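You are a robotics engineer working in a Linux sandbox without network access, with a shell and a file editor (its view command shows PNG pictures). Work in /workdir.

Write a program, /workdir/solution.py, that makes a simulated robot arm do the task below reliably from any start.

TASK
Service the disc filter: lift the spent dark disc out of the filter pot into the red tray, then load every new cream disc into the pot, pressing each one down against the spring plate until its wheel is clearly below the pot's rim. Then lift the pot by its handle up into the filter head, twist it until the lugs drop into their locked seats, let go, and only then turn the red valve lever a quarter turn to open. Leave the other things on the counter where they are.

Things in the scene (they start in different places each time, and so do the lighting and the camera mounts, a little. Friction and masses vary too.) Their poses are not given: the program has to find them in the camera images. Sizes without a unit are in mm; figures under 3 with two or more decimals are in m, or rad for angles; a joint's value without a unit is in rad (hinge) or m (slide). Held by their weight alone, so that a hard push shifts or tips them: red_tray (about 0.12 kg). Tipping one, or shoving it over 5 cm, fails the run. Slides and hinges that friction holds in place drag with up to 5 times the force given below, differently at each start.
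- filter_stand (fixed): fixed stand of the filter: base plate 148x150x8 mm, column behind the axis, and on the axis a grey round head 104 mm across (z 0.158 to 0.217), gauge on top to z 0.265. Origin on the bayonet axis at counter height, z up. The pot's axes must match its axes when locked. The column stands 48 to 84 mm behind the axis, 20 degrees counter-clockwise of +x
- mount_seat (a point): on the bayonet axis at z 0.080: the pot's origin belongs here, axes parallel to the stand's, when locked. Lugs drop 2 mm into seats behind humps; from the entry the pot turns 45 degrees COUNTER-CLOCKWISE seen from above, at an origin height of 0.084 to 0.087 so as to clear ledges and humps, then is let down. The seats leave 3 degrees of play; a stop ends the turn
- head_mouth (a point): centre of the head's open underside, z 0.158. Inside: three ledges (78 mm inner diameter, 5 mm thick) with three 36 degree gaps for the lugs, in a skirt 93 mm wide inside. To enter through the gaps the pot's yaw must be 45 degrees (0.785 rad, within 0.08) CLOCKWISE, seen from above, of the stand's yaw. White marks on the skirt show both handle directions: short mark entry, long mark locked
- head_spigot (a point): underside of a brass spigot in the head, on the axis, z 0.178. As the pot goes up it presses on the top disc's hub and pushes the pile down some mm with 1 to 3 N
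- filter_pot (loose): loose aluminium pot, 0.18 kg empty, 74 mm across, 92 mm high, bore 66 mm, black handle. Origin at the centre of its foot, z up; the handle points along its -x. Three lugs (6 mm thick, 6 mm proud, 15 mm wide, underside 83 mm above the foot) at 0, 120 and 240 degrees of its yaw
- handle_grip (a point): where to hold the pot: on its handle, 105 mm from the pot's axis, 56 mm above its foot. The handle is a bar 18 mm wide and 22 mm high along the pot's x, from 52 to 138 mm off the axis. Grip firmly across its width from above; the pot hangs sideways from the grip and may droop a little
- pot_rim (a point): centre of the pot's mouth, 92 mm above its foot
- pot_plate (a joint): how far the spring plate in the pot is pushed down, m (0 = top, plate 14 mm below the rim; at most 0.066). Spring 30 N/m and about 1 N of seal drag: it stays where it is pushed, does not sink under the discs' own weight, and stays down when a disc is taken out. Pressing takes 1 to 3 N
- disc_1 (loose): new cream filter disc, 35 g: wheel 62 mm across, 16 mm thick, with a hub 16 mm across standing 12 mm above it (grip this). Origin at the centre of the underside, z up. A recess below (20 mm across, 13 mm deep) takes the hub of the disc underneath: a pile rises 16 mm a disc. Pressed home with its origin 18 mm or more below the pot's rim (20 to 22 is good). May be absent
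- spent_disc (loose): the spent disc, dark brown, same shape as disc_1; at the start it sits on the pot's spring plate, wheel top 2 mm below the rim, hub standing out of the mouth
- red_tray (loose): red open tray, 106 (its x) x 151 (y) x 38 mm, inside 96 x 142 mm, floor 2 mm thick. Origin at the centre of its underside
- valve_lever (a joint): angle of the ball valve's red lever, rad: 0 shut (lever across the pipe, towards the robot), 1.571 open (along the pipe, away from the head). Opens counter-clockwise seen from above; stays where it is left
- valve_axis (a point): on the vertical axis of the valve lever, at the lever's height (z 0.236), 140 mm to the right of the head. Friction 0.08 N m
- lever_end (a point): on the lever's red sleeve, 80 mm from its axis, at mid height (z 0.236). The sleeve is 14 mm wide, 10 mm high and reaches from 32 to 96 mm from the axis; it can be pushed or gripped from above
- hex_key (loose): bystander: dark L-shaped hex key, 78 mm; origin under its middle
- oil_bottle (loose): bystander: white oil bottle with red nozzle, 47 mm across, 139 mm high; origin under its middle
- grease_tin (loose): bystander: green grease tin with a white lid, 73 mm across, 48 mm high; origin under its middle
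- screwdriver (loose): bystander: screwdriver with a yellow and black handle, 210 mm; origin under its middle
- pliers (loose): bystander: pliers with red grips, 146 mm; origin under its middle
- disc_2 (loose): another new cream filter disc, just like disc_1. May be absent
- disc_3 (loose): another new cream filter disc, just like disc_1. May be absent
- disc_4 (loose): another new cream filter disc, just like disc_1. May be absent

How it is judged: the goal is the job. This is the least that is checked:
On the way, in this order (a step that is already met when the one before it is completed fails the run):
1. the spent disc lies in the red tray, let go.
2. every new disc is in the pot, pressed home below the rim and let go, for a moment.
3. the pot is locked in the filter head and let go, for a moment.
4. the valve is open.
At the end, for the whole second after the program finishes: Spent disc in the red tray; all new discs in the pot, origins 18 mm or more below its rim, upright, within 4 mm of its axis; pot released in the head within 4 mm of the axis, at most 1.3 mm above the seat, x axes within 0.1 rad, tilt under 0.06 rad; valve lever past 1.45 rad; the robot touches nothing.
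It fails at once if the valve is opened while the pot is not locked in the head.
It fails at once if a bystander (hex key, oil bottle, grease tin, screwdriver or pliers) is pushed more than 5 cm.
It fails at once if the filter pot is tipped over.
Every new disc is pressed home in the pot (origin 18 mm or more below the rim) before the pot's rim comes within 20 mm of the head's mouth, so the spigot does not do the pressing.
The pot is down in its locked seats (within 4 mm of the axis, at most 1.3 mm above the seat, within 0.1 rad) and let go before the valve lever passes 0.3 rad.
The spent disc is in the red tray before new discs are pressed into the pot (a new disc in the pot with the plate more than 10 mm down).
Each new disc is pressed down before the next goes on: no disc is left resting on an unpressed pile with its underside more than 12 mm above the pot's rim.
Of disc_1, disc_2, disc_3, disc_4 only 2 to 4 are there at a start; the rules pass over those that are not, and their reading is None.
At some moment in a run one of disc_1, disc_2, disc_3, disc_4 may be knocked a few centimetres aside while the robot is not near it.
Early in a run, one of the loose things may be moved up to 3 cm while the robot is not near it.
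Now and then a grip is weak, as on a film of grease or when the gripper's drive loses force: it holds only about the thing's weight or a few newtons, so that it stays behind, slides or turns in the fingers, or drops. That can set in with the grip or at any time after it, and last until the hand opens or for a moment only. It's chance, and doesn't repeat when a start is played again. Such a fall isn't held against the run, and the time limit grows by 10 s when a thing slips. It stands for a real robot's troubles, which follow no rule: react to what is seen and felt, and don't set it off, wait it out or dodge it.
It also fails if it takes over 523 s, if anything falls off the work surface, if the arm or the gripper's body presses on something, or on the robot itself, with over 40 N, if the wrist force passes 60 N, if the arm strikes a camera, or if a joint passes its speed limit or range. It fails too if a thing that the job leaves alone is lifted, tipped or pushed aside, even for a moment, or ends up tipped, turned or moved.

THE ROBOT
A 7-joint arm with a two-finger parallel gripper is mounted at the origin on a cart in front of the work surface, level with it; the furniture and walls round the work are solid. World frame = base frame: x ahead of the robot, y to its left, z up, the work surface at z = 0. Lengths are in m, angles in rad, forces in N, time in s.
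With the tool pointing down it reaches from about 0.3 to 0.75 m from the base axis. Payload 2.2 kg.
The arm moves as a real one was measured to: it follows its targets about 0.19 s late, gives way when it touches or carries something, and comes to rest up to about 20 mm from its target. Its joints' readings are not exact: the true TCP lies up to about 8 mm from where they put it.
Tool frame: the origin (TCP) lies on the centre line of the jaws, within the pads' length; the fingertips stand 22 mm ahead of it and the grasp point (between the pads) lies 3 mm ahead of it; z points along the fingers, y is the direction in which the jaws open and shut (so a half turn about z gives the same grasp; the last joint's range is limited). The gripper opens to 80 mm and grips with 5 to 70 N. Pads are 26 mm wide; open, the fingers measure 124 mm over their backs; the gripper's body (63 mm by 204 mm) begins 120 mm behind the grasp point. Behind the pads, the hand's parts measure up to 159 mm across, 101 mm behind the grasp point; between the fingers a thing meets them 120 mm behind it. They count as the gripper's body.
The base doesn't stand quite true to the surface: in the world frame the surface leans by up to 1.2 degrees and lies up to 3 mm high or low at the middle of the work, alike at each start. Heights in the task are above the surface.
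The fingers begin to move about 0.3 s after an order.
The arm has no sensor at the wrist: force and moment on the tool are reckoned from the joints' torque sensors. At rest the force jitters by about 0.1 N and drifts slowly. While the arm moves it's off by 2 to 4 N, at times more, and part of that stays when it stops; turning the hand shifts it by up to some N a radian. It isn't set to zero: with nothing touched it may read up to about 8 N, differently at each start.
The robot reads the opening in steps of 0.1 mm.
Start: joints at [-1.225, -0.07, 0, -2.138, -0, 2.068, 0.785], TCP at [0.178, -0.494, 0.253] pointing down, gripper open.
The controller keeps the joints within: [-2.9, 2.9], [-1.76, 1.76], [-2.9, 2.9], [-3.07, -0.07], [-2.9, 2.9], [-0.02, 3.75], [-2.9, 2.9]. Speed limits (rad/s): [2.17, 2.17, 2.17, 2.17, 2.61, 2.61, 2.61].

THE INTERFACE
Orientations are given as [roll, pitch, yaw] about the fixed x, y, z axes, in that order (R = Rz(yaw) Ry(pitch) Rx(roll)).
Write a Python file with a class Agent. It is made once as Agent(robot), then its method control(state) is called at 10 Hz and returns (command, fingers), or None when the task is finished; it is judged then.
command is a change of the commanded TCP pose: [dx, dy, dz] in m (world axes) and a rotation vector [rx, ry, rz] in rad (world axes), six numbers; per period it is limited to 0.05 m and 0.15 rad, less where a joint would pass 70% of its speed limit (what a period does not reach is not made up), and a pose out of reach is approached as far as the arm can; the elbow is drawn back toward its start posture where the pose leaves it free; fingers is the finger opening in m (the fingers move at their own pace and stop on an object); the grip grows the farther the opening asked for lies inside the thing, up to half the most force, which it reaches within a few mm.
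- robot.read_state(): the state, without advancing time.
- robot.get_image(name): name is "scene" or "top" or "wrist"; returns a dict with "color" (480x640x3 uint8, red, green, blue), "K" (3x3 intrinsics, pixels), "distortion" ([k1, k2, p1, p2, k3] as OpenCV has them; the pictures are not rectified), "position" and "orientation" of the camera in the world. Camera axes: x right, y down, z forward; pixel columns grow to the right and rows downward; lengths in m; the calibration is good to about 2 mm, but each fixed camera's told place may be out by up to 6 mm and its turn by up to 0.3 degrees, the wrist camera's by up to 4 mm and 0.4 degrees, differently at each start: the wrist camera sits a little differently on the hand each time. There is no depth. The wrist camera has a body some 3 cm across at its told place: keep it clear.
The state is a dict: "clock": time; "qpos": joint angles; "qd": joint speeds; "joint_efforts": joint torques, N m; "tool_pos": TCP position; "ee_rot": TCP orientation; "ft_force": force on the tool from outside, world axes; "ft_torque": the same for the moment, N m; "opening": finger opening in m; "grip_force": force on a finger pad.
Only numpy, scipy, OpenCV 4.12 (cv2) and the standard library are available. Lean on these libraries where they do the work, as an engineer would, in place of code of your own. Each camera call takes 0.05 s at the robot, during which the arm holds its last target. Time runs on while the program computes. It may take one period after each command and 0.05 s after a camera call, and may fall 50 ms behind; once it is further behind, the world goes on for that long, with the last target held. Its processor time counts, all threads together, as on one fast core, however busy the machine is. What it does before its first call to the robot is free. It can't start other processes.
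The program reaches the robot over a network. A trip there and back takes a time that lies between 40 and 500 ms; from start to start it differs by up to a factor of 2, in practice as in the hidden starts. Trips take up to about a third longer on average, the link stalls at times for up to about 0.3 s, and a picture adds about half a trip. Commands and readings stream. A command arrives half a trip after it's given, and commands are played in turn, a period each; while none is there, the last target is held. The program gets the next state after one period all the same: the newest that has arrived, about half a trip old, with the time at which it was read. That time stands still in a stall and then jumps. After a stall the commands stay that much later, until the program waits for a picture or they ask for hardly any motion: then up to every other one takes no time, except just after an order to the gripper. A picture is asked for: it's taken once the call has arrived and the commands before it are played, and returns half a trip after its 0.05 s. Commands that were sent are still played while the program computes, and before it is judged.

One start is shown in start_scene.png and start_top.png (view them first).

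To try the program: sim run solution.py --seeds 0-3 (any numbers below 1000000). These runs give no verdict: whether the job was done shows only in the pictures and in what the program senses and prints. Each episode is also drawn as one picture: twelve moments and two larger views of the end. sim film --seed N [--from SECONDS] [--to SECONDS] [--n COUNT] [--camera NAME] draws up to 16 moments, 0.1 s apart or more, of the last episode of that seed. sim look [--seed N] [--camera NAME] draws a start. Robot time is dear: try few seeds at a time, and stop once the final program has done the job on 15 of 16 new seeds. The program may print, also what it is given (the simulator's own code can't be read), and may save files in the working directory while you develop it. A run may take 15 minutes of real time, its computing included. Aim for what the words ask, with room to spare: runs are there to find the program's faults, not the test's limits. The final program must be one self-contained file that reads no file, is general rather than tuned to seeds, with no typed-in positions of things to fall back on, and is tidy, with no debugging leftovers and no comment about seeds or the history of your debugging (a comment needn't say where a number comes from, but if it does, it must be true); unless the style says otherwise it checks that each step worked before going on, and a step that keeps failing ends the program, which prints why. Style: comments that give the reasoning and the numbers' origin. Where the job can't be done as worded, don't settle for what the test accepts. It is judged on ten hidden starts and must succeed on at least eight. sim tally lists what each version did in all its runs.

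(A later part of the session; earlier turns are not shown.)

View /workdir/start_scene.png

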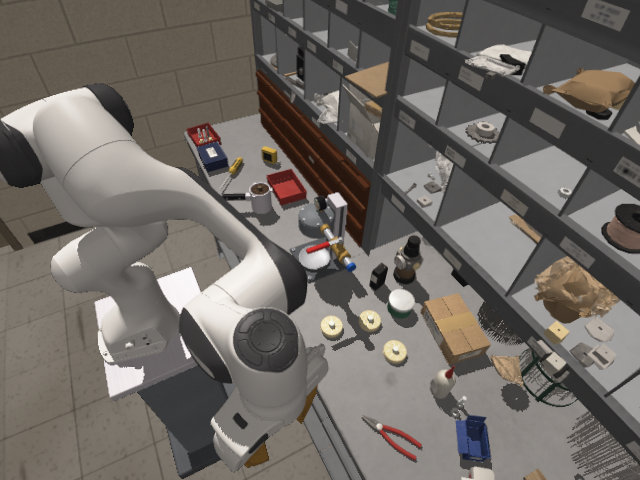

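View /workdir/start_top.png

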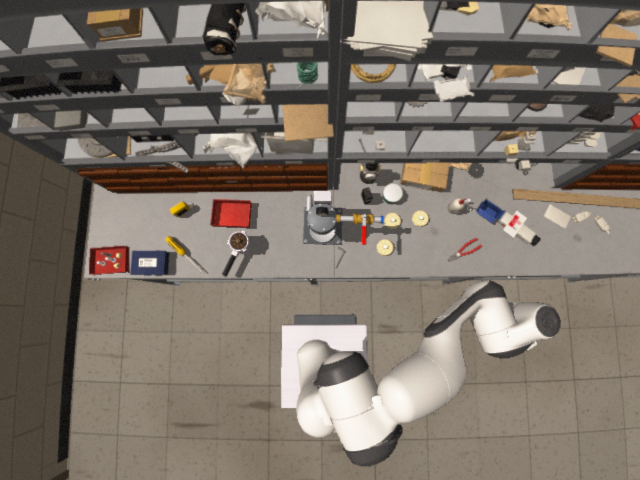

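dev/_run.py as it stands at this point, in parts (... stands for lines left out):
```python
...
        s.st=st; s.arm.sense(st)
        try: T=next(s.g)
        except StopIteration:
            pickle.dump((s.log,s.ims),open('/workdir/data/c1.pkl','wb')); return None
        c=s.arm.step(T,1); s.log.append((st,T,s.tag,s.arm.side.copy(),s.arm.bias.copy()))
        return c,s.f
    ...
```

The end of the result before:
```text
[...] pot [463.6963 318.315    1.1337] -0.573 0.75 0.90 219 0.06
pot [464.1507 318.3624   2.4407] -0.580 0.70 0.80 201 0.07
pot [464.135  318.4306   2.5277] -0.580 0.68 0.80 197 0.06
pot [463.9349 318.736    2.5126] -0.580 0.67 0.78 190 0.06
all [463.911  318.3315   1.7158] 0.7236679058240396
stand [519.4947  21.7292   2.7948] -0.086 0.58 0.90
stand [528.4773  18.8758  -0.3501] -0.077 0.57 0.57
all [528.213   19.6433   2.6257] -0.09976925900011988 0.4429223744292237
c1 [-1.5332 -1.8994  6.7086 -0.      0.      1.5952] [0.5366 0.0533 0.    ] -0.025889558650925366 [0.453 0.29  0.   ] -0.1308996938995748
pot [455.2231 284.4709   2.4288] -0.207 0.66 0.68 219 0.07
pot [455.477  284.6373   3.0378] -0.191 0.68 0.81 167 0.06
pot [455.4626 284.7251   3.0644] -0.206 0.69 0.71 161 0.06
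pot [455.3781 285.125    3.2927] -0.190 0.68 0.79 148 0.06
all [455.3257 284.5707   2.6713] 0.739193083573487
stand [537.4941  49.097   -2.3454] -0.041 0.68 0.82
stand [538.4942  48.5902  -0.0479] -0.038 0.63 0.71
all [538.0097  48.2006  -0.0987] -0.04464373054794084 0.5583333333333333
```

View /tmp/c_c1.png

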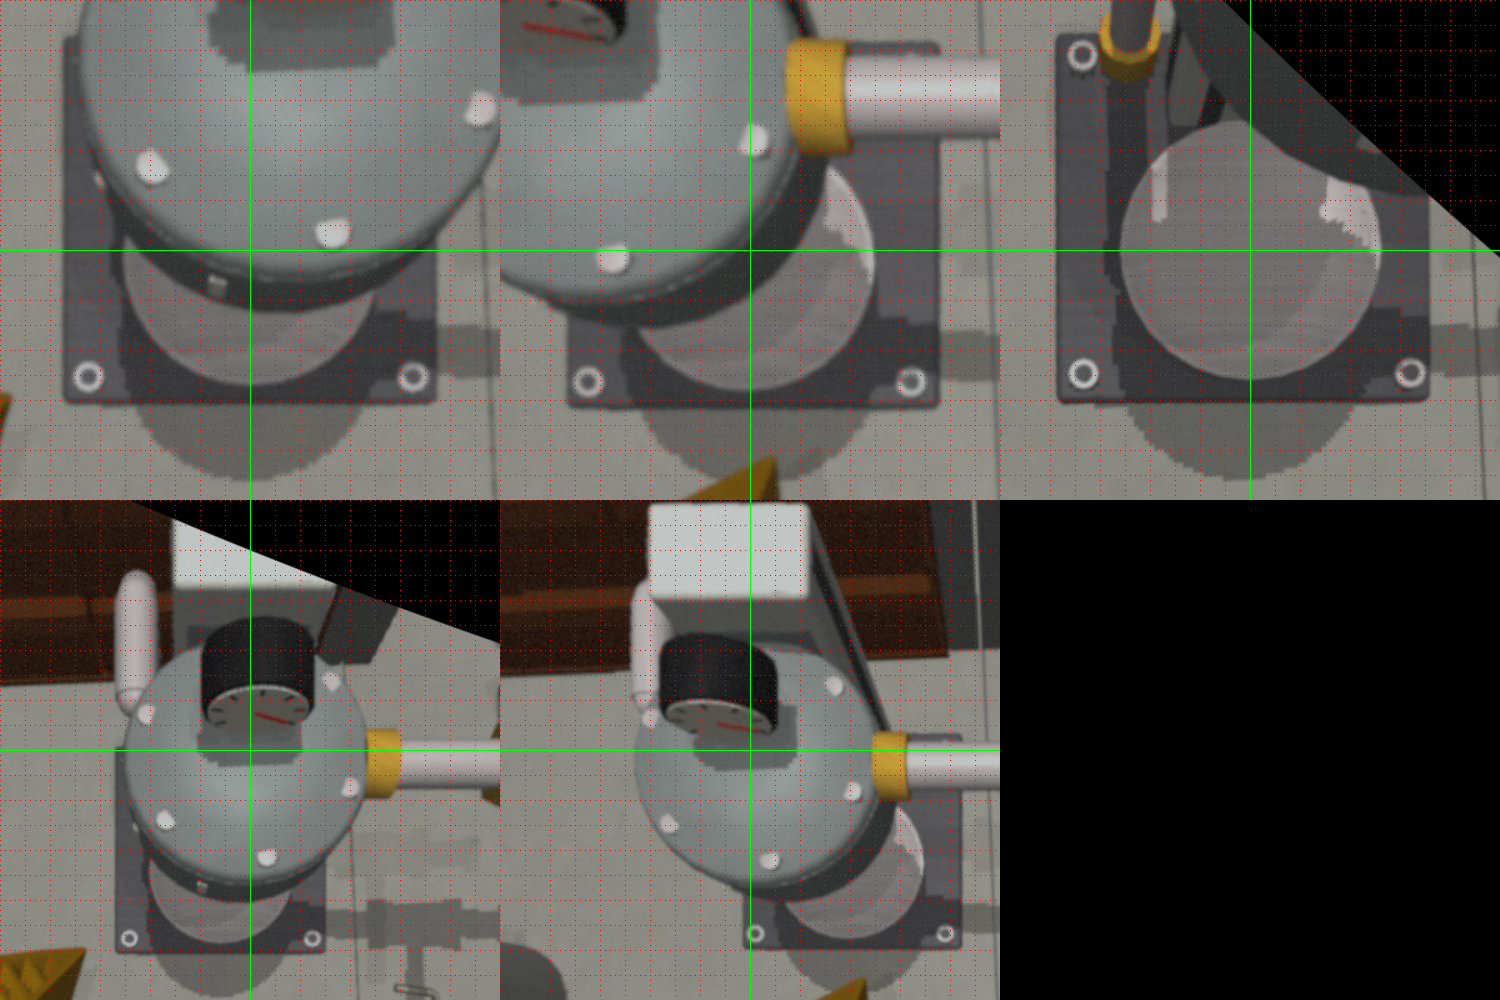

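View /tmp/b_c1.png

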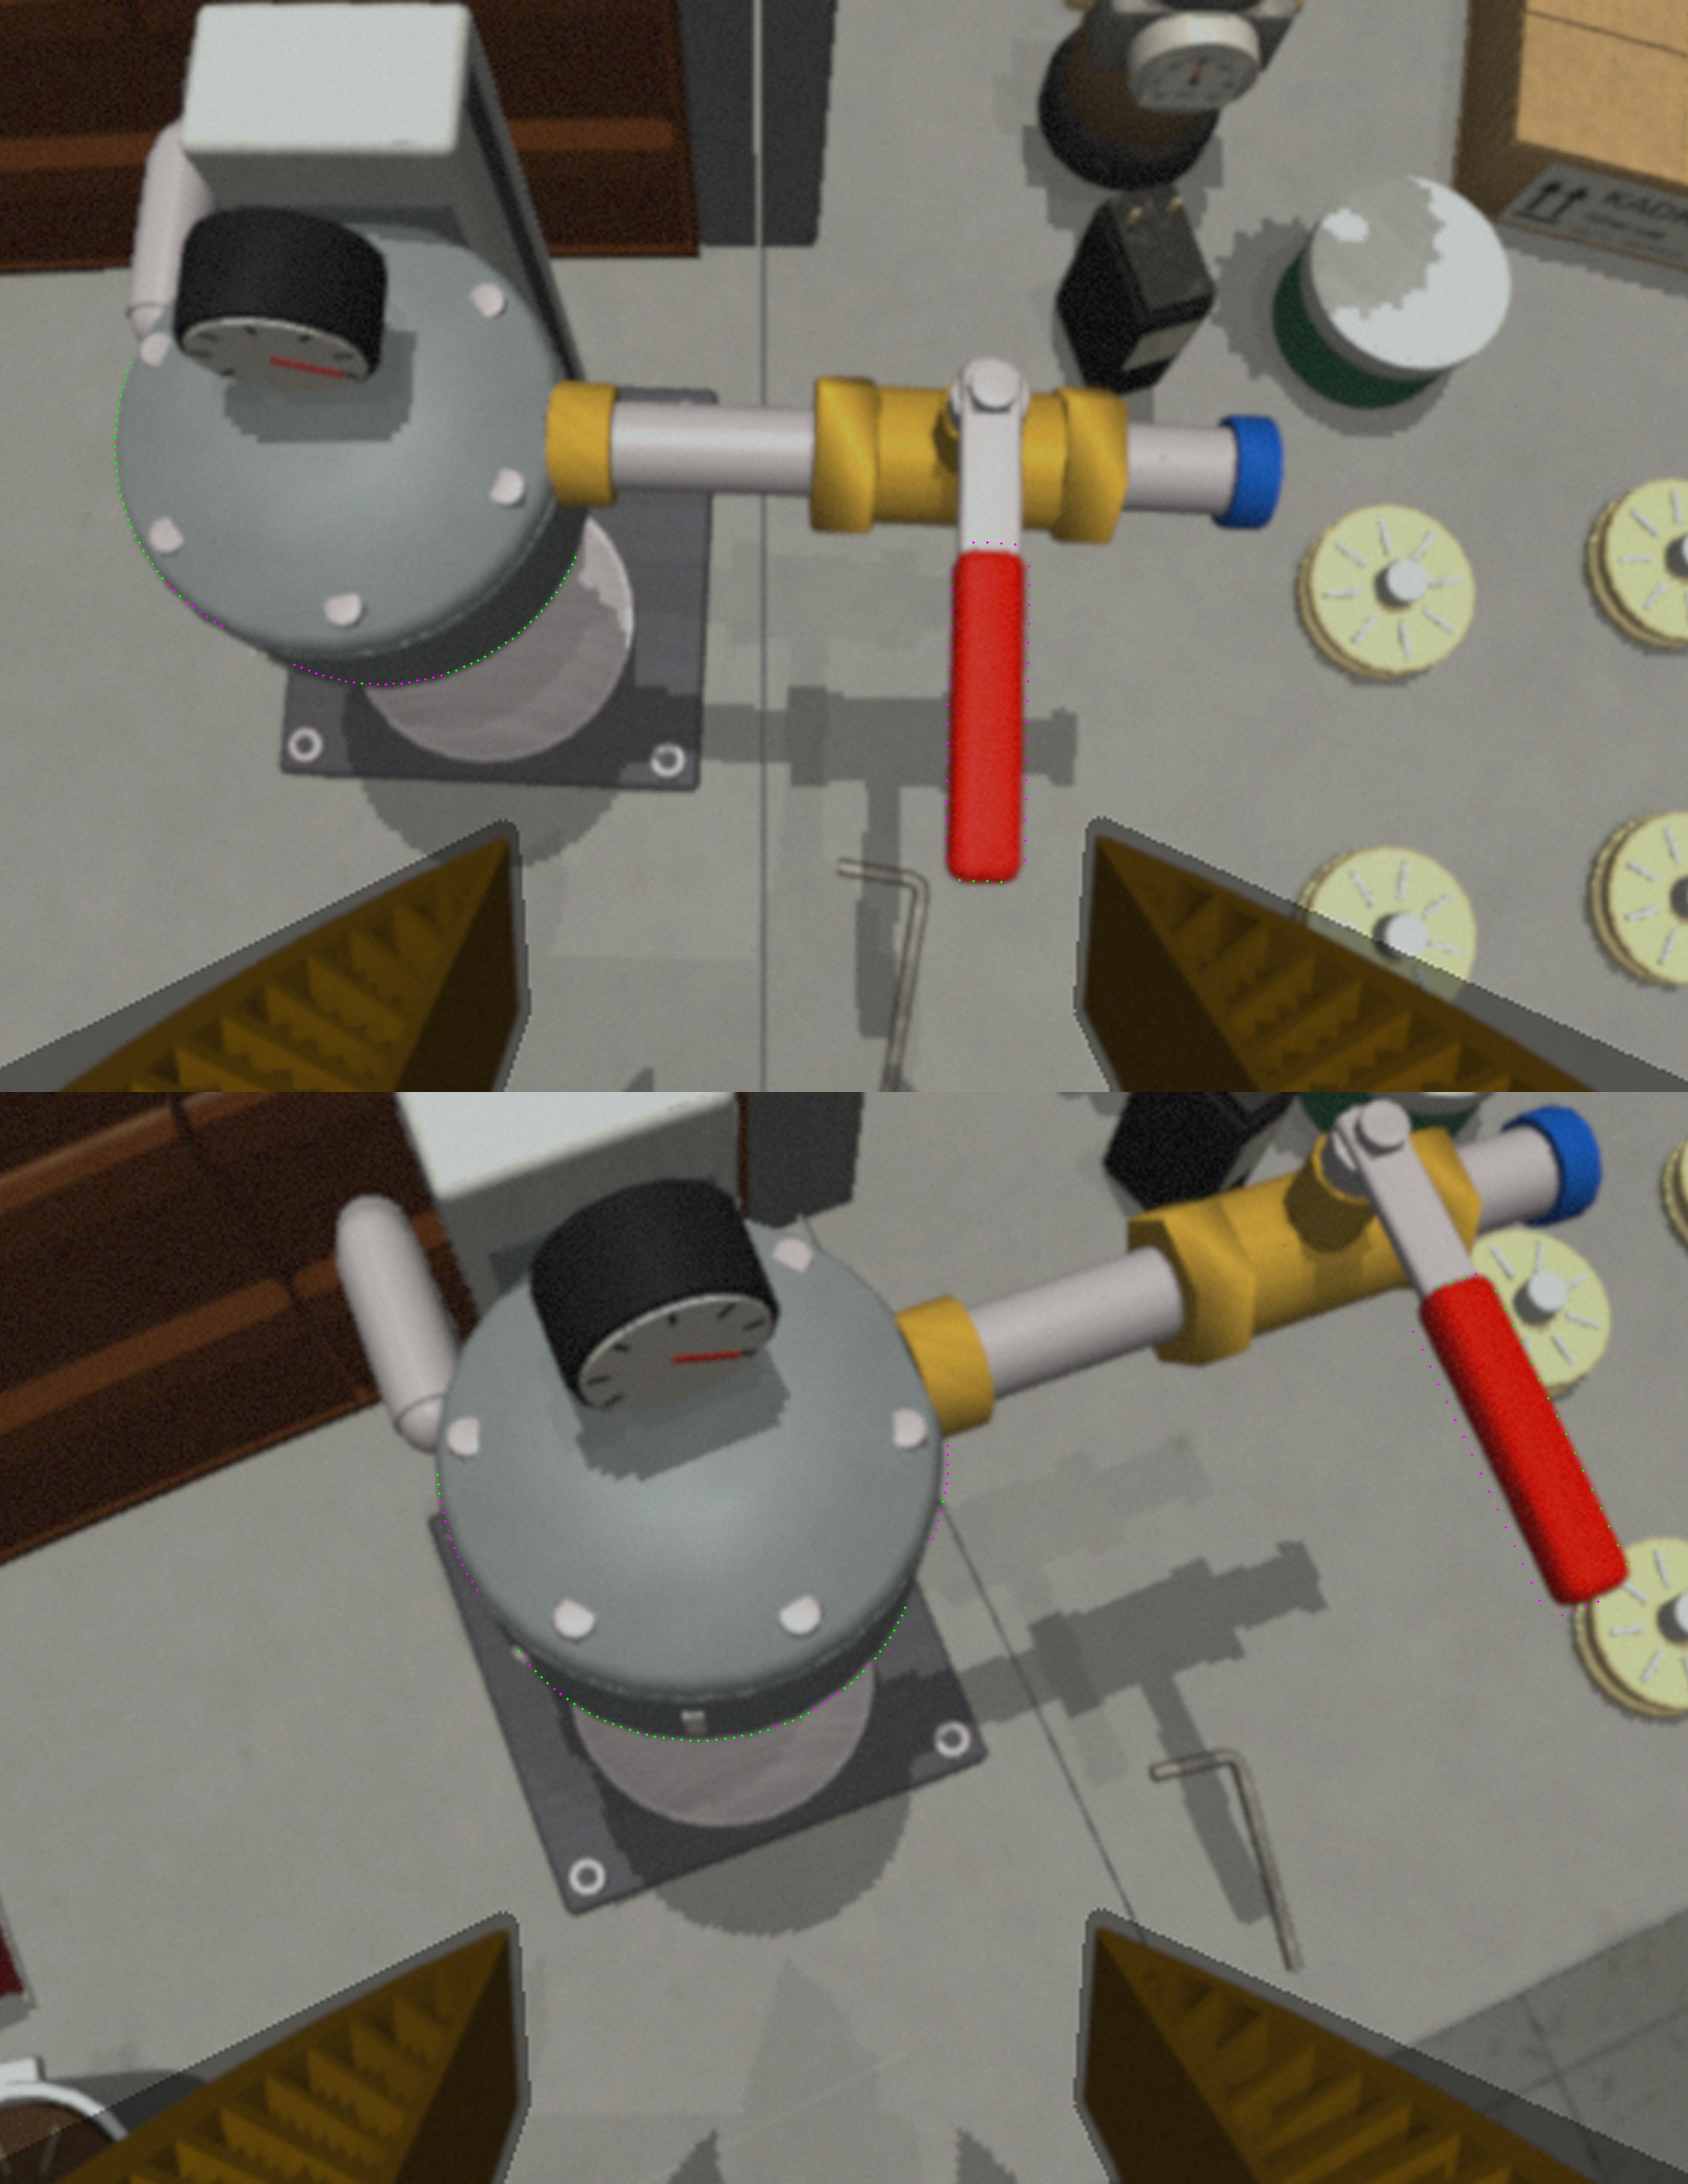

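```bash
cd /workdir; python3 - <<'E'
s=open('src/b_vision.py').read()
i=s.index("def head_outline"); j=s.index("# ------------------------------------------------------------------ fitting")
s=s[:i]+'''def head_outline(eye):
    """The skirt's lower edge and the bolt heads on top, which were measured in the pictures."""
    angles = np.radians(np.linspace(70, 250, 90))
    edges = [arc(HEAD_R - 0.0002, MOUTH, angles[faces(eye, HEAD_R + 0.004, angles)], "green", 0)]
    for centre in around(BOLT_R, BOLT_Z, np.radians([70, 130, 190, 250, 310])):
        edges.append(arc(BOLT_S, 0, circle(12), "green", 1, centre))
    return edges


def base_outline(eye):
    """The dark base plate's front and sides and the light dish on it, as measured in the pictures."""
    return bar_sides(-0.056, 0.0, 0, 0.075, 0.001, 0.007, eye, 12, "green", -1) + [
        line((-0.062, 0.068, 0.001), (-0.062, -0.068, 0.001), 30, "green", -1),
        arc(0.052, 0.009, np.radians(np.linspace(100, 260, 30)), "green", 1)]


def moved(edges, T):
    return [e._replace(points=apply(T, e.points), tangents=e.tangents @ T[:3, :3].T) for e in edges]


def stand_outline(eye):
    return head_outline(eye) + base_outline(eye) + moved(lever_outline(eye - VALVE), shift(*VALVE))


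def tray_outline(eye):
    """A frame on the tray's underside; its two pairs of sides are those of two crossed bars."""
    across = turn(np.pi / 2)
    return (bar_sides(-0.045, 0.045, 0, 0.0755, 0.002, 0.038, eye, 20, "red", 1)
            + moved(bar_sides(-0.068, 0.068, 0, 0.053, 0.002, 0.038, apply(inv(across), eye), 30, "red", 1), across))


BOLT_R, BOLT_Z, BOLT_S = 0.044, 0.212, 0.0036


'''+s[j:]
s=s.replace('''def rim_outline(_eye):''','''def hub_outline(_eye):
    """The white top of a new disc's hub."""
    return [arc(HUB_R - 0.0001, HUB_TOP, circle(32), "blue", 1)]


def stacked_outline(eye):
    """A new disc down in the pot, where the rim hides the near side of the wheel."""
    angles = circle(72)
    return hub_outline(eye) + [arc(WHEEL_R - 0.0005, WHEEL_H - 0.001, angles[~faces(eye, WHEEL_R + 0.02, angles)], "green", 1)]


def rim_outline(_eye):''')
s=s.replace('''    return bar_sides(-0.132, -0.056, 0, 0.009, HANDLE_Z - 0.008, HANDLE_Z + 0.008, eye, 24, "green", -1)''','''    low, high = HANDLE_Z - 0.008, HANDLE_Z + 0.008
    return bar_sides(-0.132, -0.056, 0, 0.009, low, high, eye, 24, "green", -1) + [
        line((-0.052, -0.005, high + 0.003), (-0.052, 0.005, high + 0.003), 6, "green", -1),
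        line((-0.138, 0.005, high), (-0.138, -0.005, high), 6, "green", -1)]''')
s=s.replace("moved = view.on_plane","there = view.on_plane").replace("shift(*(moved - centre))","shift(*(there - centre))")
s=s.replace('''    for centre, length, width, _, full in CounterMap(top, 0.03).red_rectangles():
        if 0.125 < length < 0.175 and 0.085 < width < 0.125 and full > 0.7:
            return centre * (1, 1, 0)''','''    for centre, length, width, direction, full in CounterMap(top, 0.03).red_rectangles():
        if 0.125 < length < 0.175 and 0.085 < width < 0.125 and full > 0.7:
            return upright(centre * (1, 1, 0), direction % np.pi - np.pi / 2)''')
s=s.replace('''def find_pot(top):
    """The pot with the spent disc in it: a brown round in a bright rim."""
    plane = CounterMap(top, RIM)
    brown = np.float32((plane.red > 1.12 * plane.blue) & (plane.red < 2.2 * plane.blue) & (plane.green < 0.7))
    step = np.sort(plane.ring(plane.blue, 0.036) - plane.ring(plane.blue, 0.026), axis=0)[3]
    found = plane.peaks(plane.ring(brown, 0.02).mean(axis=0) * step, 0.1)
    if not found:
        raise Trouble("no pot with a spent disc in the top picture")
    return handle_yaw(top, upright(found[0] * (1, 1, 0)))
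''','''def find_spent(top, z):
    """Place on the counter under the spent disc, whose top is at height z: a dark brown round."""
    plane = CounterMap(top, z)
    brown = np.float32((plane.red > 1.12 * plane.blue) & (plane.red < 2.2 * plane.blue) & (plane.green < 0.7))
    step = np.sort(plane.ring(plane.red, 0.036) - plane.ring(plane.red, 0.026), axis=0)[3]
    found = plane.peaks(plane.ring(brown, 0.02).mean(axis=0) * step, 0.05)
    if not found:
        raise Trouble("no spent disc in the top picture")
    return found[0] * (1, 1, 0)
''')
open('src/b_vision.py','w').write(s)
s=open('src/a_base.py').read()
s=s.replace("limit = 150 * self.SLACK                        # 30 mm of stretch is some 15 N","limit = np.array([0.03] * 3 + [0.06] * 3)       # some 15 N and 2 N m")
s=s.replace('''    def sense(self, state):''','''    @classmethod
    def reaches(cls, T):
        """Whether pose T keeps joints 4 and 7, the ones that limit this job, 0.08 rad within range."""
        q = np.r_[np.arctan2(T[1, 3], T[0, 3]), cls.START[1:]]
        q[6] = q[0] + cls.START[6] - coordinates(T)[5]
        for _ in range(12):
            tool, J, _ = cls.kinematics(q)
            J[:, 2] = 0
            q = q + np.linalg.pinv(J) @ difference(T, tool)
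        return np.linalg.norm(difference(T, tool)) < 1e-3 and q[3] > -2.99 and abs(q[6]) < 2.82

    def sense(self, state):''')
s=s.replace('''inv = np.linalg.inv
''','''def coordinates(T):
    """Place, roll, pitch and yaw of a tool that points roughly down.  The yaw is counted within
    the last joint's range, so that interpolating it turns the hand the way it can go."""
    roll, pitch, yaw = Rotation.from_matrix(T[:3, :3]).as_euler("xyz")
    return np.r_[T[:3, 3], roll % (2 * np.pi), pitch, wrap(yaw - 0.8) + 0.8]


def raised(T, height):
    return shift(z=height) @ T


def lowest_tip(tool):
    return apply(tool, [(PAD_HALF, 0, TIP), (-PAD_HALF, 0, TIP)])[:, 2].min()
''').replace("from scipy.spatial.transform import Rotation\n","from scipy.spatial.transform import Rotation\n").replace("import numpy as np\n","import numpy as np\nfrom numpy.linalg import inv\n",1)
open('src/a_base.py','w').write(s)
E
cat > src/c_task.py <<'E'

# ------------------------------------------------------------------ choosing a grasp

HUB_OPENING = 0.040     # 12 mm of room to each side of the hub, yet within the wheel's shadow
TIP_GAP = 0.0015        # fingertips over the wheel: as much of the 12 mm hub as is safe to take
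TRAVEL_Z = 0.32         # fingertips 33 mm over the gauge, the highest thing on the counter
LANE_Z = 0.185          # the hand's wide parts just clear the gauge; a disc has not far to fall


def grid(x, y, z):
    return np.array(np.meshgrid(x, y, z)).reshape(3, -1).T


# Points on the hand, in the tool frame: fingers at HUB_OPENING, their carriages, body, camera, wrist.
HAND = np.vstack(
    [grid((-.014, .014), (-y, -.02, .02, y), z) for y, z in ((.02, TIP), (.036, -.007), (.05, -.04), (.06, -.07))]
    + [grid((-.025, .025), np.linspace(-.08, .08, 7), -.098),
       grid((-.032, 0, .032), np.linspace(-.102, .102, 9), np.linspace(-.117, -.19, 4)),
       grid((.066, .096), (-.02, .012), (-.15, -.18))]
    + [around(0.055, z, circle(12)) for z in np.linspace(-.2, -.35, 6)])
# The stand as capsules (end, end, radius): head, gauge, column, riser, pipe, lever.  What the
# description does not give was measured in the pictures and rounded up.
STAND = (((0, 0, .18), (0, 0, .195), .057), ((0, 0, .22), (0, 0, .245), .025),
         ((.062, .015, 0), (.062, .015, .235), .036), ((.06, .048, 0), (.06, .048, .2), .012),
         ((0, 0, .205), (0, -.195, .205), .019), ((0, -.14, .236), (-.09, -.14, .236), .009))
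POT = (((0, 0, 0), (0, 0, .075), .046), ((0, 0, HANDLE_Z), (-.13, 0, HANDLE_Z), .015))


def clearance(points, obstacles):
    """Least distance from the points to the shelves and to (pose, capsules) obstacles."""
    least = SHELF_X - points[:, 0].max()
    for T, capsules in obstacles:
        local = apply(inv(T), points)
        for a, b, radius in capsules:
            axis = np.subtract(b, a)
            along = np.clip((local - a) @ axis / (axis @ axis), 0, 1)
            least = min(least, np.linalg.norm(local - a - along[:, None] * axis, axis=1).min() - radius)
    return least


def hub_grasp(disc, yaw, lean):
    """Tool pose with the middle of the fingertips' edge on the hub's axis."""
    hand = turn(yaw - yaw_of(disc)) @ hand_down(0, lean) @ shift(z=-TIP)
    return disc @ shift(z=WHEEL_H + TIP_GAP + PAD_HALF * np.sin(lean)) @ hand


def backed_off(tool, z):
    """The tool drawn back along its own axis until it is at height z."""
    return tool @ shift(z=(z - tool[2, 3]) / tool[2, 2])


def plan_hub_grasp(discs, obstacles, liked_yaw):
    """Yaw and lean with which the hand can come down on every one of the given disc poses.

    Leaning costs grip on the hub, so it is only used to get out of the way of something.
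    """
    options = []
    for lean in (0.0, 0.15, 0.3, 0.45):
        for yaw in np.radians(np.arange(-105, 196, 15)):
            grasps = [hub_grasp(disc, yaw, lean) for disc in discs]
            points = np.vstack([apply(grasp @ shift(z=-back), HAND) for grasp in grasps for back in (0, .04, .09, .15)])
            room = min(clearance(points, obstacles), 0.025)
            options.append((0.01 * lean / 0.3 + 0.002 * abs(yaw - liked_yaw) - room, room, yaw, lean, grasps))
    for _, room, yaw, lean, grasps in sorted(options, key=lambda option: option[0]):
        if room > 0.004 and all(Arm.reaches(T) and Arm.reaches(backed_off(T, TRAVEL_Z)) for T in grasps):
            return yaw, lean
    raise Trouble("there is no room for the hand over the disc")


# ------------------------------------------------------------------ the job

PRESSED = 0.0215        # a disc's origin below the rim: within the 20 to 22 mm that are asked for
POT_YAW = 1.2           # hand's yaw over the pot: the camera leads on the way in from the discs
LOOK_AHEAD = 0.075      # from this far short of the pot a held disc does not hide it
GRIP_X = -0.090         # on the handle; a little nearer in than its middle eases the pads' load
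POT_LEAN = 0.4          # keeps the camera 20 mm off the head, where it sees both skirt and pot
CARRY_Z = 0.024         # the pot's foot clears the base plate and its bolts, and no more
TWIST_Z = 0.0855        # middle of the 0.084 to 0.087 at which the lugs run free
FREE, UPRIGHT_ONLY = np.ones(6), np.array([0, 0, 1, 1, 1, 0])


class Slipped(Trouble):
    """What the hand held is gone."""


class Blocked(Trouble):
    """The hand has met more resistance than the step should cost."""


class Agent:
    """The job is one generator that yields the tool's reference pose, period by period."""

    def __init__(self, robot):
        self.robot = robot
        self.arm = Arm()
        self.fingers = OPEN
        self.axes = FREE
        self.width = None           # of what is being held, while its loss is to be noticed
        self.steps = self.job()

    def control(self, state):
        self.arm.sense(state)
        try:
            return self.arm.step(next(self.steps), self.axes), self.fingers
        except StopIteration:
            return None

    def say(self, text):
        print(f"[{self.arm.state['clock']:5.1f} s] {text}")

    def job(self):
        try:
            yield from self.retry("survey", self.survey, 3)
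            yield from self.retry("taking out the spent disc", self.remove_spent, 4)
            while self.loaded < self.total:
                yield from self.retry(f"loading disc {self.loaded + 1} of {self.total}", self.load_disc, 5)
            yield from self.retry("locking the pot", self.lock_pot, 5)
            yield from self.retry("opening the valve", self.open_valve, 4)
            self.say("the filter is serviced")
        except GiveUp as reason:
            self.say(f"giving up: {reason}")
        yield from self.hold(5)

    def retry(self, name, step, tries):
        """Runs a step that ends with its own check.  Each try starts from what it sees."""
        for attempt in range(tries):
            try:
                yield from step(attempt)
                self.say(f"{name}: done")
                return
            except Trouble as trouble:
                self.say(f"{name}: {trouble}")
                self.width = None
                self.relax()
        raise GiveUp(f"{name} failed {tries} times")

    # -------------------------------------------------------------- moving

    def hold(self, periods):
        for _ in range(periods):
            yield from self.follow([self.arm.reference])

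    def follow(self, references, limit=None):
        """Passes references on while watching the grip and, if given, a limit on the rise in force."""
        forces = deque([self.arm.state["ft_force"]] * 3, maxlen=3)
        start = forces[0]
        for T in references:
            yield T
            forces.append(self.arm.state["ft_force"])
            if self.width and self.arm.state["opening"] < self.width - 0.005:
                self.width = None
                raise Slipped("it has slipped out of the fingers")
            if limit and np.linalg.norm(np.mean(forces, axis=0) - start) > limit:
                raise Blocked("the way is blocked")

    def path(self, *poses, speed=0.25, spin=0.9):
        """References through the poses.  No coordinate overshoots a waypoint, and speed builds
        up and dies down over 0.5 s.  The default rates stay under 60 % of the joints' limits."""
        points = np.array([coordinates(T) for T in (self.arm.reference, *poses)])
        legs = np.diff(points, axis=0)
        times = np.maximum(np.linalg.norm(legs[:, :3], axis=1) / speed, np.linalg.norm(legs[:, 3:], axis=1) / spin)
        times = np.r_[0, np.cumsum(times + 1e-3)]
        count = int(np.ceil(times[-1] / PERIOD))
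        progress = np.cumsum(np.convolve(np.ones(count), np.ones(5))) / (5 * count)
        return [pose_rpy(c[:3], c[3:]) for c in PchipInterpolator(times, points)(progress * times[-1])]

    def move(self, *poses, **rates):
        yield from self.follow(self.path(*poses, **rates))

    def settled(self, tolerance, patience=35):
        """Holds the reference until the arm rests within tolerance of it, or patience runs out."""
        good = 0
        for _ in range(patience):
            yield self.arm.reference
            error = difference(self.arm.reference, self.arm.tool) * self.axes
            near = np.linalg.norm(error[:3]) < tolerance and np.linalg.norm(error[3:]) < 10 * tolerance
            good = good + 1 if near and np.abs(self.arm.state["qd"]).max() < 0.06 else 0
            if good == 3:
                return

    def settle(self, tolerance):
        yield from self.follow(self.settled(tolerance))

    def push(self, T, limit, speed=0.012, tolerance=0.0007):
        """A slow move into contact.  The force reading wanders by up to 4 N: limits allow for that."""
        try:
            yield from self.follow(chain(self.path(T, speed=speed), self.settled(tolerance, 50)), limit)
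        except Blocked:
            self.relax()
            raise

    def relax(self):
        """Drops the stretch that was built up against a contact."""
        self.arm.bias = np.zeros(6)
        self.axes = FREE

    def travel(self, T):
        """Takes the empty hand to T over the top of everything, out and in along its own axis."""
        here = self.arm.reference
        out, over = backed_off(here, max(TRAVEL_Z, here[2, 3])), backed_off(T, max(TRAVEL_Z, T[2, 3]))
        middle = (coordinates(out) + coordinates(over)) / 2
        middle[0] = min(middle[0], SHELF_X - 0.25)      # the hand swings round well off the shelves
        yield from self.move(out, pose_rpy(middle[:3], middle[3:]), over, T)

    def grip(self, width):
        """Shuts the fingers as hard as they go, and checks that they stop on the expected width."""
        self.fingers = 0.0
        for _ in range(30):
            yield from self.hold(1)
            if self.arm.state["opening"] < width + 0.003:
                break
        yield from self.hold(4)
        opening = self.arm.state["opening"]
        if abs(opening - width) > 0.003:
            yield from self.let_go(HUB_OPENING)
            raise Trouble(f"the fingers closed to {1000 * opening:.1f} mm, not {1000 * width:.0f}")
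        self.width = width

    def let_go(self, opening):
        self.width, self.fingers = None, opening
        self.arm.load = (0.0, np.zeros(3))
        for _ in range(25):
            yield from self.hold(1)
            if self.arm.state["opening"] > opening - 0.004:
                return

    # -------------------------------------------------------------- looking

    def look(self):
        """A wrist picture, once the arm's lag of 0.19 s has died away."""
        yield from self.hold(4)
        view = View(self.robot.get_image("wrist"))
        self.arm.sense(self.robot.read_state())
        view.tool = view.camera @ inv(self.told_mount)
        view.camera = view.tool @ self.mount
        view.hide_fingers(self.arm.state["opening"])
        return view

    def look_from_top(self):
        return View(self.robot.get_image("top"))

    def park(self):
        """Swings the arm to the nearer side, out of the top camera's way."""
        side = 1 if self.arm.tool[1, 3] > 0 else -1
        yield from self.travel(shift(0.2, side * 0.45, TRAVEL_Z) @ hand_down(side * 1.0))
        yield from self.hold(4)

    def calibrate(self):
        """The fingers are in the picture and their size is known: that tells where the camera is."""
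        view, tool = View(self.robot.get_image("wrist")), self.arm.tool
        outline = partial(finger_outline, min(self.arm.state["opening"], OPEN))
        found = fit([view], outline, slide_search(view, outline, tool, 0.008)[0], spread(0.004, 0.004, 0, 0.007), tool)
        if found.support < 0.7:
            raise Trouble("the fingers are not clear in the wrist picture")
        self.told_mount, self.mount = inv(tool) @ view.camera, inv(found.pose) @ view.camera

    def measure(self, what, views, outline, T, ways, search=0.0, least=0.5, prior=None):
        """A part's pose from its outline, sought within `search` of T."""
        if search:
            T = slide_search(views[0], outline, T, search)[0]
        found = fit(views, outline, T, ways, prior)
        if found.support < least or found.count < 20:
            raise Trouble(f"{what} is not where it should be")
        return found.pose

    def measure_pot(self, views):
        """Updates the pot's pose; it may have been pushed since it was last seen."""
        start = handle_yaw(views[0], slide_search(views[0], rim_outline, self.pot, 0.045)[0])
        # Its height does not change, and one picture tells less about it than the earlier pairs.
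        ways = spread(0.005, 0.005 if len(views) > 1 else 0.0005, 0, 0.08)
        self.pot = self.measure("the pot", views, pot_outline, start, ways, least=0.45)

    def over_pot(self, yaw, ahead=0.0):
        """Hand pose for a look at the pot, with the fingertips 45 mm over its rim."""
        return upright(self.pot[:3, 3], yaw) @ shift(-ahead, 0, RIM + TIP + 0.045) @ hand_down(0)

    def survey(self, attempt):
        if attempt:
            yield from self.park()
        yield from self.settle(0.02)
        self.calibrate()
        top = self.look_from_top()
        self.stand, self.tray = find_stand(top), find_tray(top)
        self.pot = handle_yaw(top, upright(find_spent(top, RIM)))
        self.loaded, self.total = 0, len(find_discs(top))
        if not self.total:
            raise Trouble("no new discs in the top picture")
        # From here the camera is over the stand's front and sees head, base plate and lever.
        yield from self.travel(self.stand @ shift(-0.105, -0.075, TRAVEL_Z + 0.01) @ hand_down(0, POT_LEAN))
        self.fingers = OPEN
        view = yield from self.look()
        starts = [slide_search(view, stand_outline, self.stand @ turn(a), 0.025) for a in np.linspace(-0.06, 0.06, 7)]
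        self.stand = self.measure("the stand", [view], stand_outline, max(starts, key=lambda s: s[1])[0],
                                  spread(0.005, 0.006, 0.008, 0.03), least=0.45)

    # -------------------------------------------------------------- discs

    def take(self, grasp):
        """Comes down on a hub, grips it, and lifts it clear.  Returns nothing if all went well."""
        self.fingers = HUB_OPENING
        yield from self.move(grasp @ shift(z=-0.014), speed=0.1)
        yield from self.settle(0.003)
        yield from self.push(grasp, limit=9, speed=0.02, tolerance=0.001)
        yield from self.grip(2 * HUB_R)
        self.relax()

    def take_from_counter(self, place, outline, later=()):
        """Picks up the disc that the top camera saw at `place`.  Returns its pose in the hand."""
        disc = upright(place + (0, 0, self.pot[2, 3]))
        obstacles = [(self.stand, STAND), (self.pot, POT)]
        yaw, lean = plan_hub_grasp([disc, *later], obstacles, 0.0)
        self.fingers = HUB_OPENING
        yield from self.travel(hub_grasp(disc, yaw, lean) @ shift(z=-0.09))
        view = yield from self.look()
        found = self.measure("the disc", [view], outline, disc, spread(0.01, 0.006, 0.01), search=0.055, least=0.6)
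        if np.linalg.norm(found[:2, 3] - disc[:2, 3]) > 0.02:
            raise Trouble("the disc has moved since the top picture")
        grasp = hub_grasp(found, yaw, lean)
        yield from self.take(grasp)
        return inv(self.arm.tool) @ upright(found[:3, 3], yaw)

    def remove_spent(self, attempt):
        in_tray = self.tray @ shift(z=0.002)
        place = self.pot[:3, 3] * (1, 1, 0)
        if attempt:
            yield from self.park()
            top = self.look_from_top()
            self.tray = find_tray(top)
            place = find_spent(top, RIM)
        if np.linalg.norm(place[:2] - self.pot[:2, 3]) < 0.035 or not attempt:
            held = yield from self.take_from_pot(place, in_tray)
        else:
            place = find_spent(top, WHEEL_H)
            if self.lies_in_tray(place):
                return
            held = yield from self.take_from_counter(place, spent_outline, [in_tray])
        yaw = yaw_of(self.arm.tool @ held)

        def hand_at(p, z):
            return upright((*p[:2], self.pot[2, 3] + z), yaw) @ inv(held)

        over_rim = RIM + 0.018
        yield from self.move(hand_at((self.arm.reference @ held)[:3, 3], over_rim), speed=0.05)
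        yield from self.move(hand_at(self.tray[:3, 3], over_rim), speed=0.15)
        view = yield from self.look()
        view.hide(view.project(apply(view.tool @ held, np.vstack([around(WHEEL_R, z, circle(24)) for z in (0, WHEEL_H)]))))
        self.tray = self.measure("the tray", [view], tray_outline, raised(self.tray, self.pot[2, 3] - self.tray[2, 3]),
                                 spread(0.01, 0.002, 0, 0.1), search=0.045, least=0.25)
        # The hand may have let the disc slide down a little: stop 4 mm over the tray's floor.
        yield from self.move(hand_at(self.tray[:3, 3], 0.055), speed=0.1)
        yield from self.move(hand_at(self.tray[:3, 3], 0.006), speed=0.05)
        yield from self.settle(0.002)
        yield from self.let_go(HUB_OPENING)
        yield from self.move(self.arm.reference @ shift(z=-0.1))
        view = yield from self.look()
        found = fit([view], partial(disc_outline, channel="red", sign=-1), slide_search(
            view, partial(disc_outline, channel="red", sign=-1), self.tray @ shift(z=0.002), 0.04)[0], spread(0.01, 0.003))
        if found.support < 0.4 or not self.lies_in_tray(found.pose[:3, 3]):
            raise Trouble("the spent disc is not to be seen in the tray")

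    def lies_in_tray(self, p):
        """The tray's inside leaves the wheel's centre 17 and 40 mm of room; 8 more for the cameras."""
        return np.all(np.abs(apply(inv(self.tray), p)[:2]) < (0.025, 0.048))

    def take_from_pot(self, place, in_tray):
        """Measures the pot from two sides, then takes the spent disc, which sits 2 mm below the rim."""
        self.pot[:2, 3] = place[:2]
        yaw, lean = plan_hub_grasp([self.pot @ shift(z=RIM - 0.018), in_tray], [(self.stand, STAND)], 2.4)
        self.fingers = OPEN
        yield from self.travel(self.over_pot(yaw, LOOK_AHEAD - 0.01))
        views = [(yield from self.look())]
        self.measure_pot(views)
        yield from self.move(self.over_pot(yaw), speed=0.12)
        views.append((yield from self.look()))
        self.measure_pot(views)
        disc = upright(apply(self.pot, (0, 0, RIM - 0.018)), yaw)
        yield from self.take(hub_grasp(disc, yaw, lean))
        return inv(self.arm.tool) @ disc

    def discs_on_counter(self):
        """Places of the new discs, without the one that may show in the pot."""
        top = self.look_from_top()
        in_pot = top.on_plane(top.project([apply(self.pot, (0, 0, RIM))]), WHEEL_H)[0]
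        return [p for p in find_discs(top) if np.linalg.norm((p - in_pot)[:2]) > 0.035]

    def load_disc(self, attempt):
        if attempt:
            yield from self.park()
        places = self.discs_on_counter()
        if len(places) + self.loaded < self.total and not attempt:
            yield from self.park()
            places = self.discs_on_counter()
        self.total = max(self.total, self.loaded + len(places)) if not self.loaded else self.total
        if not places:
            raise Trouble("no new disc is to be seen on the counter")
        held = yield from self.take_from_counter(min(places, key=lambda p: p[0]), disc_outline)
        yield from self.carry_to_pot(held)
        yield from self.insert(held)
        yield from self.check_pile()
        self.loaded += 1

    def carry_to_pot(self, held):
        """Low along the front of the stand, so that a disc that slips out lands flat and in reach."""
        def hand_at(p, yaw):
            T = upright((*p[:2], 0), yaw) @ inv(held)
            return raised(T, LANE_Z - T[2, 3])

        way = [backed_off(self.arm.reference, LANE_Z)]
        x, y, _ = apply(inv(self.stand), way[0][:3, 3])
        lane = -0.096 - PAD_HALF - 0.024        # 24 mm between the fingers and the lever's tip
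        if y < VALVE[1] + 0.03:
            if x > lane + 0.02:
                way.append(hand_at(apply(self.stand, (lane + 0.02, min(y, -0.28), 0)), yaw_of(way[0])))
            way.append(hand_at(apply(self.stand, (lane, max(y, VALVE[1] - 0.07), 0)), 0))
            way.append(hand_at(apply(self.stand, (lane, VALVE[1] + 0.06, 0)), 0))
        if y < 0.06:
            way.append(hand_at(apply(self.stand, (lane + 0.01, 0.08, 0)), 0.5))
        # The disc's underside passes 14 mm over the hub that stands out of the pot.
        yield from self.move(self.arm.reference @ shift(z=-0.02), speed=0.06)
        yield from self.move(*way, upright(self.pot[:3, 3], POT_YAW) @ shift(-LOOK_AHEAD, 0, RIM + 0.021) @ inv(held), speed=0.2)

    def insert(self, held):
        """Sets the held disc into the pot and presses it home with the fingertips."""
        for _ in range(3):
            yield from self.settle(0.004)
            view = yield from self.look()
            held = inv(view.tool) @ self.measure("the held disc", [view], disc_outline, view.tool @ held,
                                                 spread(0.003, 0.004, 0.03), search=0.008)
            view.hide(view.project(apply(view.tool @ held, np.vstack([around(WHEEL_R, z, circle(24)) for z in (0, WHEEL_H)]))))
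            self.measure_pot([view])
            aim = np.zeros(3)
            if self.loaded:
                # The bore and the hub below each leave 2 mm: go halfway between their centres.
                below = fit([view], hub_outline, slide_search(view, hub_outline, self.pot @ shift(z=RIM - PRESSED), 0.004)[0],
                            spread(0.002, 0.0005))
                aim = np.clip(apply(inv(self.pot), below.pose[:3, 3]) / 2, -0.001, 0.001) * (1, 1, 0) * (below.support > 0.6)
            mouth = upright(apply(self.pot, aim + (0, 0, RIM)), POT_YAW)
            yield from self.move(mouth @ shift(z=0.019) @ inv(held), speed=0.08)
            yield from self.move(mouth @ shift(z=0.012) @ inv(held), speed=0.012)
            yield from self.settle(0.0006)
            try:
                self.width, self.axes = None, UPRIGHT_ONLY
                yield from self.push(mouth @ shift(z=-0.009) @ inv(held), limit=12, tolerance=0.002)
                break
            except Blocked:
                self.say("the disc has caught on the way in")
                yield from self.move(mouth @ shift(z=0.021) @ inv(held), speed=0.04)
                self.width = 2 * HUB_R
                yield from self.move(mouth @ shift(-LOOK_AHEAD, 0, 0.021) @ inv(held), speed=0.1)
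        else:
            raise GiveUp("the disc will not go into the pot")
        yield from self.press()

    def press(self):
        """With the jaws loose round the hub, the fingertips alone set the depth, however it was held."""
        self.axes = UPRIGHT_ONLY
        yield from self.let_go(0.026)
        depth = lowest_tip(self.arm.reference) - apply(self.pot, (0, 0, RIM - PRESSED + WHEEL_H))[2]
        yield from self.push(raised(self.arm.reference, -depth), limit=14, speed=0.008)
        self.relax()
        yield from self.move(raised(self.arm.reference, 0.02), speed=0.05)

    def check_pile(self):
        """Two views 65 mm apart give the top disc's depth under the rim."""
        self.fingers = OPEN
        views = []
        for ahead in (0.0, LOOK_AHEAD - 0.01):
            yield from self.move(self.over_pot(POT_YAW, ahead), speed=0.12)
            views.insert(0, (yield from self.look()))
        self.measure_pot(views)
        disc = self.measure("the top disc", views, stacked_outline, self.pot @ shift(z=RIM - PRESSED), spread(0.003, 0.006, 0.02), search=0.004)
        x, y, z = apply(inv(self.pot), disc[:3, 3])
        self.say(f"the top disc is {1000 * (RIM - z):.1f} mm below the rim, {1000 * np.hypot(x, y):.1f} mm off the axis")

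    # -------------------------------------------------------------- the pot

    def lock_pot(self, attempt):
        grasp = shift(GRIP_X, 0, HANDLE_Z) @ hand_down(0, POT_LEAN) @ shift(z=-GRASP_POINT)
        self.fingers = 0.05
        yield from self.move(raised(self.arm.reference, 0.03), self.pot @ grasp @ shift(z=-0.11), self.pot @ grasp @ shift(z=-0.07))
        self.measure_pot([(yield from self.look())])
        yield from self.move(self.pot @ grasp @ shift(z=-0.02), speed=0.08)
        yield from self.push(self.pot @ grasp, limit=9, speed=0.02, tolerance=0.001)
        yield from self.grip(0.018)
        view = yield from self.look()
        self.pot = self.measure("the pot", [view], pot_outline, self.pot, spread(0.003, 0.0005, 0, 0.03), least=0.4)
        held = inv(view.tool) @ self.pot
        self.arm.load = (9.81 * (0.18 + 0.035 * self.total), apply(held, (-0.012, 0, 0.05)))
        yield from self.move(raised(self.pot, CARRY_Z) @ inv(held), speed=0.03)
        entry = self.stand @ turn(ENTRY_YAW)
        yield from self.move(entry @ shift(-0.125, 0, CARRY_Z) @ inv(held), speed=0.12)
        yield from self.settle(0.003)
        held = yield from self.measure_held_pot(held)
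        yield from self.move(entry @ shift(z=CARRY_Z) @ inv(held), entry @ shift(z=0.056) @ inv(held), speed=0.06)
        yield from self.settle(0.001)
        view = yield from self.look()
        self.stand = self.measure("the head", [view], head_outline, self.stand, spread(0.003, 0.002, 0, 0.01), search=0.006, least=0.4)
        entry = self.stand @ turn(ENTRY_YAW)
        yield from self.move(entry @ shift(z=0.060) @ inv(held), speed=0.012)
        yield from self.settle(0.0006)
        self.axes = UPRIGHT_ONLY
        yield from self.push(entry @ shift(z=TWIST_Z) @ inv(held), limit=12, speed=0.01)
        yield from self.look()
        turns = [self.stand @ turn(a) @ shift(z=TWIST_Z) @ inv(held) for a in np.linspace(ENTRY_YAW, 0.025, 12)[1:]]
        yield from self.follow(self.path(*turns, spin=0.14), limit=15)
        yield from self.hold(10)
        yield from self.look()
        self.axes = np.zeros(6)
        self.arm.load = (0.0, np.zeros(3))
        yield from self.move(raised(self.arm.reference, SEAT - TWIST_Z), speed=0.006)
        yield from self.hold(10)
        yield from self.let_go(0.05)
        self.relax()
        yield from self.move(self.arm.reference @ shift(z=-0.05), speed=0.06)
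        view = yield from self.look()
        pot = self.measure("the handle", [view], handle_outline, self.stand @ shift(z=SEAT), spread(0.001, 0.003, 0.01, 0.1))
        self.say(f"pot {difference(inv(self.stand) @ pot, shift(z=SEAT)).round(4)}")

    def measure_held_pot(self, held):
        """The pot's pose in the hand.  It can only have turned, or slid a little, between the pads."""
        view = yield from self.look()
        pivot = shift(GRIP_X, 0, HANDLE_Z)

        def outline(eye):
            return moved(pot_outline(apply(pivot, eye)), inv(pivot))

        found = self.measure("the held pot", [view], outline, view.tool @ held @ pivot, [.001, .001, .0003, .004, .06, .01], least=0.4)
        self.say(f"droop {difference(inv(view.tool @ held @ pivot) @ found, np.eye(4)).round(4)}")
        return inv(view.tool) @ found @ inv(pivot)

    # -------------------------------------------------------------- the valve

    def lever_angle(self, view):
        axis = self.stand @ shift(*VALVE)
        start = max((slide_search(view, lever_outline, axis @ turn(a), 0.004) for a in np.arange(-0.1, 1.75, 0.05)),
                    key=lambda s: s[1])[0]
        lever = self.measure("the lever", [view], lever_outline, start, spread(0.002, 0.001, 0, 0.05), least=0.4)
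        return yaw_of(inv(axis) @ lever), lever

    def open_valve(self, attempt):
        axis = self.stand @ shift(*VALVE)
        # The fingertips reach 3 mm below the sleeve, and so stay over the pipe at the end.
        grasp = shift(-0.08, 0, TIP - 0.008) @ hand_down(0)
        lookout = axis @ turn(np.pi / 4) @ shift(-0.1, 0, 0.13) @ hand_down(0)
        self.fingers = 0.05
        yield from self.travel(lookout)
        angle, lever = self.lever_angle((yield from self.look()))
        yield from self.move(raised(lever @ grasp, 0.04), speed=0.15)
        yield from self.push(lever @ grasp, limit=9, speed=0.04, tolerance=0.0015)
        yield from self.grip(0.014)
        axis = lever @ turn(-angle)
        self.axes = UPRIGHT_ONLY
        turns = [axis @ turn(a) @ grasp for a in np.linspace(angle, np.pi / 2 + 0.03, 16)[1:]]
        yield from self.follow(self.path(*turns, spin=0.4), limit=22)
        self.axes = FREE
        yield from self.follow(self.settled(0.003, 25), limit=10)
        yield from self.let_go(0.05)
        self.relax()
        yield from self.move(raised(self.arm.reference, 0.06), lookout, speed=0.15)
        angle, _ = self.lever_angle((yield from self.look()))
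        self.say(f"the lever stands at {angle:.2f} rad")
        if angle < 1.5:
            raise Trouble("the valve is not fully open")
E
sed -i 's/^from functools import cached_property, partial/from functools import cached_property, partial\nfrom itertools import chain/' src/a_base.py
cat > dev/dbg.py <<'E'

# ---- development logging
import pickle as _pk, traceback as _tb, sys as _sys
_L={'log':[],'fits':[],'views':[],'say':[]}
_vi=View.__init__
def _vinit(self,shot):
    _vi(self,shot); self.id=len(_L['views']); _L['views'].append([shot,self,_A[0].arm.state['clock']])
View.__init__=_vinit
_fit=fit
def fit(views,outline,T,spread,prior=None,**k):
    r=_fit(views,outline,T,spread,prior,**k)
    vis=[]
    for v in views:
        P,px,n,ch,sg=visible_edges(v,outline,r.pose)
        off,w=nearest_edges(v,px,n,ch,sg,1.5) if len(P) else (np.zeros(0),np.zeros(0))
        vis.append((v.id,px,(w>0)&(abs(off)<1)))
    _L['fits'].append((_A[0].arm.state['clock'],getattr(outline,'__name__',None) or outline.func.__name__,T,r.pose,r.support,r.count,vis,np.array(spread),prior))
    return r
_A=[]
_Agent=Agent
class Agent(_Agent):
    def __init__(s,robot):
        super().__init__(robot); _A.append(s)
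    def say(s,t):
        _L['say'].append((s.arm.state['clock'],t)); super().say(t)
    def dump(s):
        _L['views']=[(a,v.camera,v.tool,v.free,t) for a,v,t in _L['views']]; _L['mount']=(s.told_mount,s.mount)
        name='r_%d'%int(_L['views'][1][0]['position'][0]*1e6); print(name)
        _pk.dump(_L,open('/workdir/data/'+name+'.pkl','wb'))
    def control(s,st):
        try: r=super().control(st)
        except Exception: _tb.print_exc(file=_sys.stdout); r=None
        if st['clock']>515: r=None
        if r is None: s.dump(); return None
        g=s.steps; names=[]
        while g is not None and hasattr(g,'gi_code'): names.append(g.gi_code.co_name); g=g.gi_yieldfrom
        _L['log'].append((st,s.arm.reference,s.arm.bias.copy(),s.fingers,'/'.join(names[2:]),r[0]))
        return r
E
cat > dev/run.sh <<'E'
#!/bin/bash
# usage: run.sh seeds [extra.py]
cd /workdir; cat src/a_base.py src/b_vision.py src/c_task.py > solution.py
cat solution.py dev/dbg.py $2 > dev/_run.py; sim run dev/_run.py --seeds $1
E
chmod +x dev/run.sh
cat > dev/show.py <<'E'
import sys; sys.path.insert(0,'/workdir/dev')
from lib import *
L=pickle.load(open('/workdir/data/r_%s.pkl'%sys.argv[1],'rb')); mode=sys.argv[2]
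t0,t1=(float(sys.argv[3]),float(sys.argv[4])) if len(sys.argv)>3 else (0,1e9)
if mode in('fits','list'):
    T=[]
    for t,name,T0,T1,sup,cnt,vis,*_ in L['fits']:
        if not t0<=t<=t1: continue
        print('%5.1f %-16s'%(t,name),(T1[:3,3]*1e3).round(1),Rot.from_matrix(T1[:3,:3]).as_euler('xyz').round(3),'d',((T1-T0)[:3,3]*1e3).round(1),'%.2f'%sup,cnt)
        for vid,px,ok in vis[-1:]:
            im=L['views'][vid][0]['color']; 
            if not len(px): continue
            c=(px.min(0)+px.max(0))/2; w=max(np.ptp(px,axis=0).max()+40,120); s=470/w
            o=cv2.warpAffine(im,np.array([[s,0,235-s*c[0]],[0,s,235-s*c[1]]]),(470,470),flags=cv2.INTER_CUBIC)
            for p,k in zip(px,ok): cv2.circle(o,tuple(((p-c)*s+235).round().astype(int)),1,(0,255,0) if k else (255,0,255),-1)
            cv2.putText(o,'%.0f %s'%(t,name),(3,15),0,.55,(0,255,255),2); T.append(o)
    if mode=='fits':
        T=T[:16]; T+=[T[0]*0]*(-len(T)%4); save('/tmp/a.png',np.vstack([np.hstack(T[i:i+4]) for i in range(0,len(T),4)]))
if mode=='views':
    T=[cv2.putText(v[0]['color'].copy(),'%.0f'%v[4],(3,20),0,.7,(0,255,255),2) for v in L['views'] if t0<=v[4]<=t1][:12]
    T+=[T[0]*0]*(-len(T)%3); save('/tmp/a.png',np.vstack([np.hstack(T[i:i+3]) for i in range(0,len(T),3)]))
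if mode=='log':
    n=int(sys.argv[5]) if len(sys.argv)>5 else 4
    for k,(st,T,b,f,name,c) in enumerate(L['log']):
        if t0<=st['clock']<=t1 and k%n==0:
            print('%5.1f'%st['clock'],(T[:3,3]*1e3).round(1),'e',((st['tool_pos']-T[:3,3])*1e3).round(1),(Rot.from_matrix(RM(st['ee_rot'])@T[:3,:3].T).as_rotvec()*1e3).round().astype(int),'b',(b[:3]*1e3).round(1),'F',st['ft_force'].round(1),'%.1f %.0f'%(st['opening']*1e3,st['grip_force']),name[-28:])
E
time dev/run.sh 5
```

```text
seed 5: ran (73.36 s, 1.61 s of it while the program computed)
  peaks (forces smoothed over 0.04 s; joint_speed as a share of its limit): {'wrist_N': 1.91, 'joint_speed': 0.58}
  printed:
    [  5.5 s] survey: done
    [ 21.3 s] taking out the spent disc: it has slipped out of the fingers
    [ 38.0 s] taking out the spent disc: the fingers closed to 8.1 mm, not 16
    [ 54.5 s] taking out the spent disc: the fingers closed to 8.1 mm, not 16
    [ 71.1 s] taking out the spent disc: the fingers closed to 8.1 mm, not 16
    [ 71.1 s] giving up: taking out the spent disc failed 4 times
    r_226835
seed 5 drawn, picture: /workdir/pics/film_24_5.png
1 run

real	1m27.697s
user	0m0.028s
sys	0m0.007s
```

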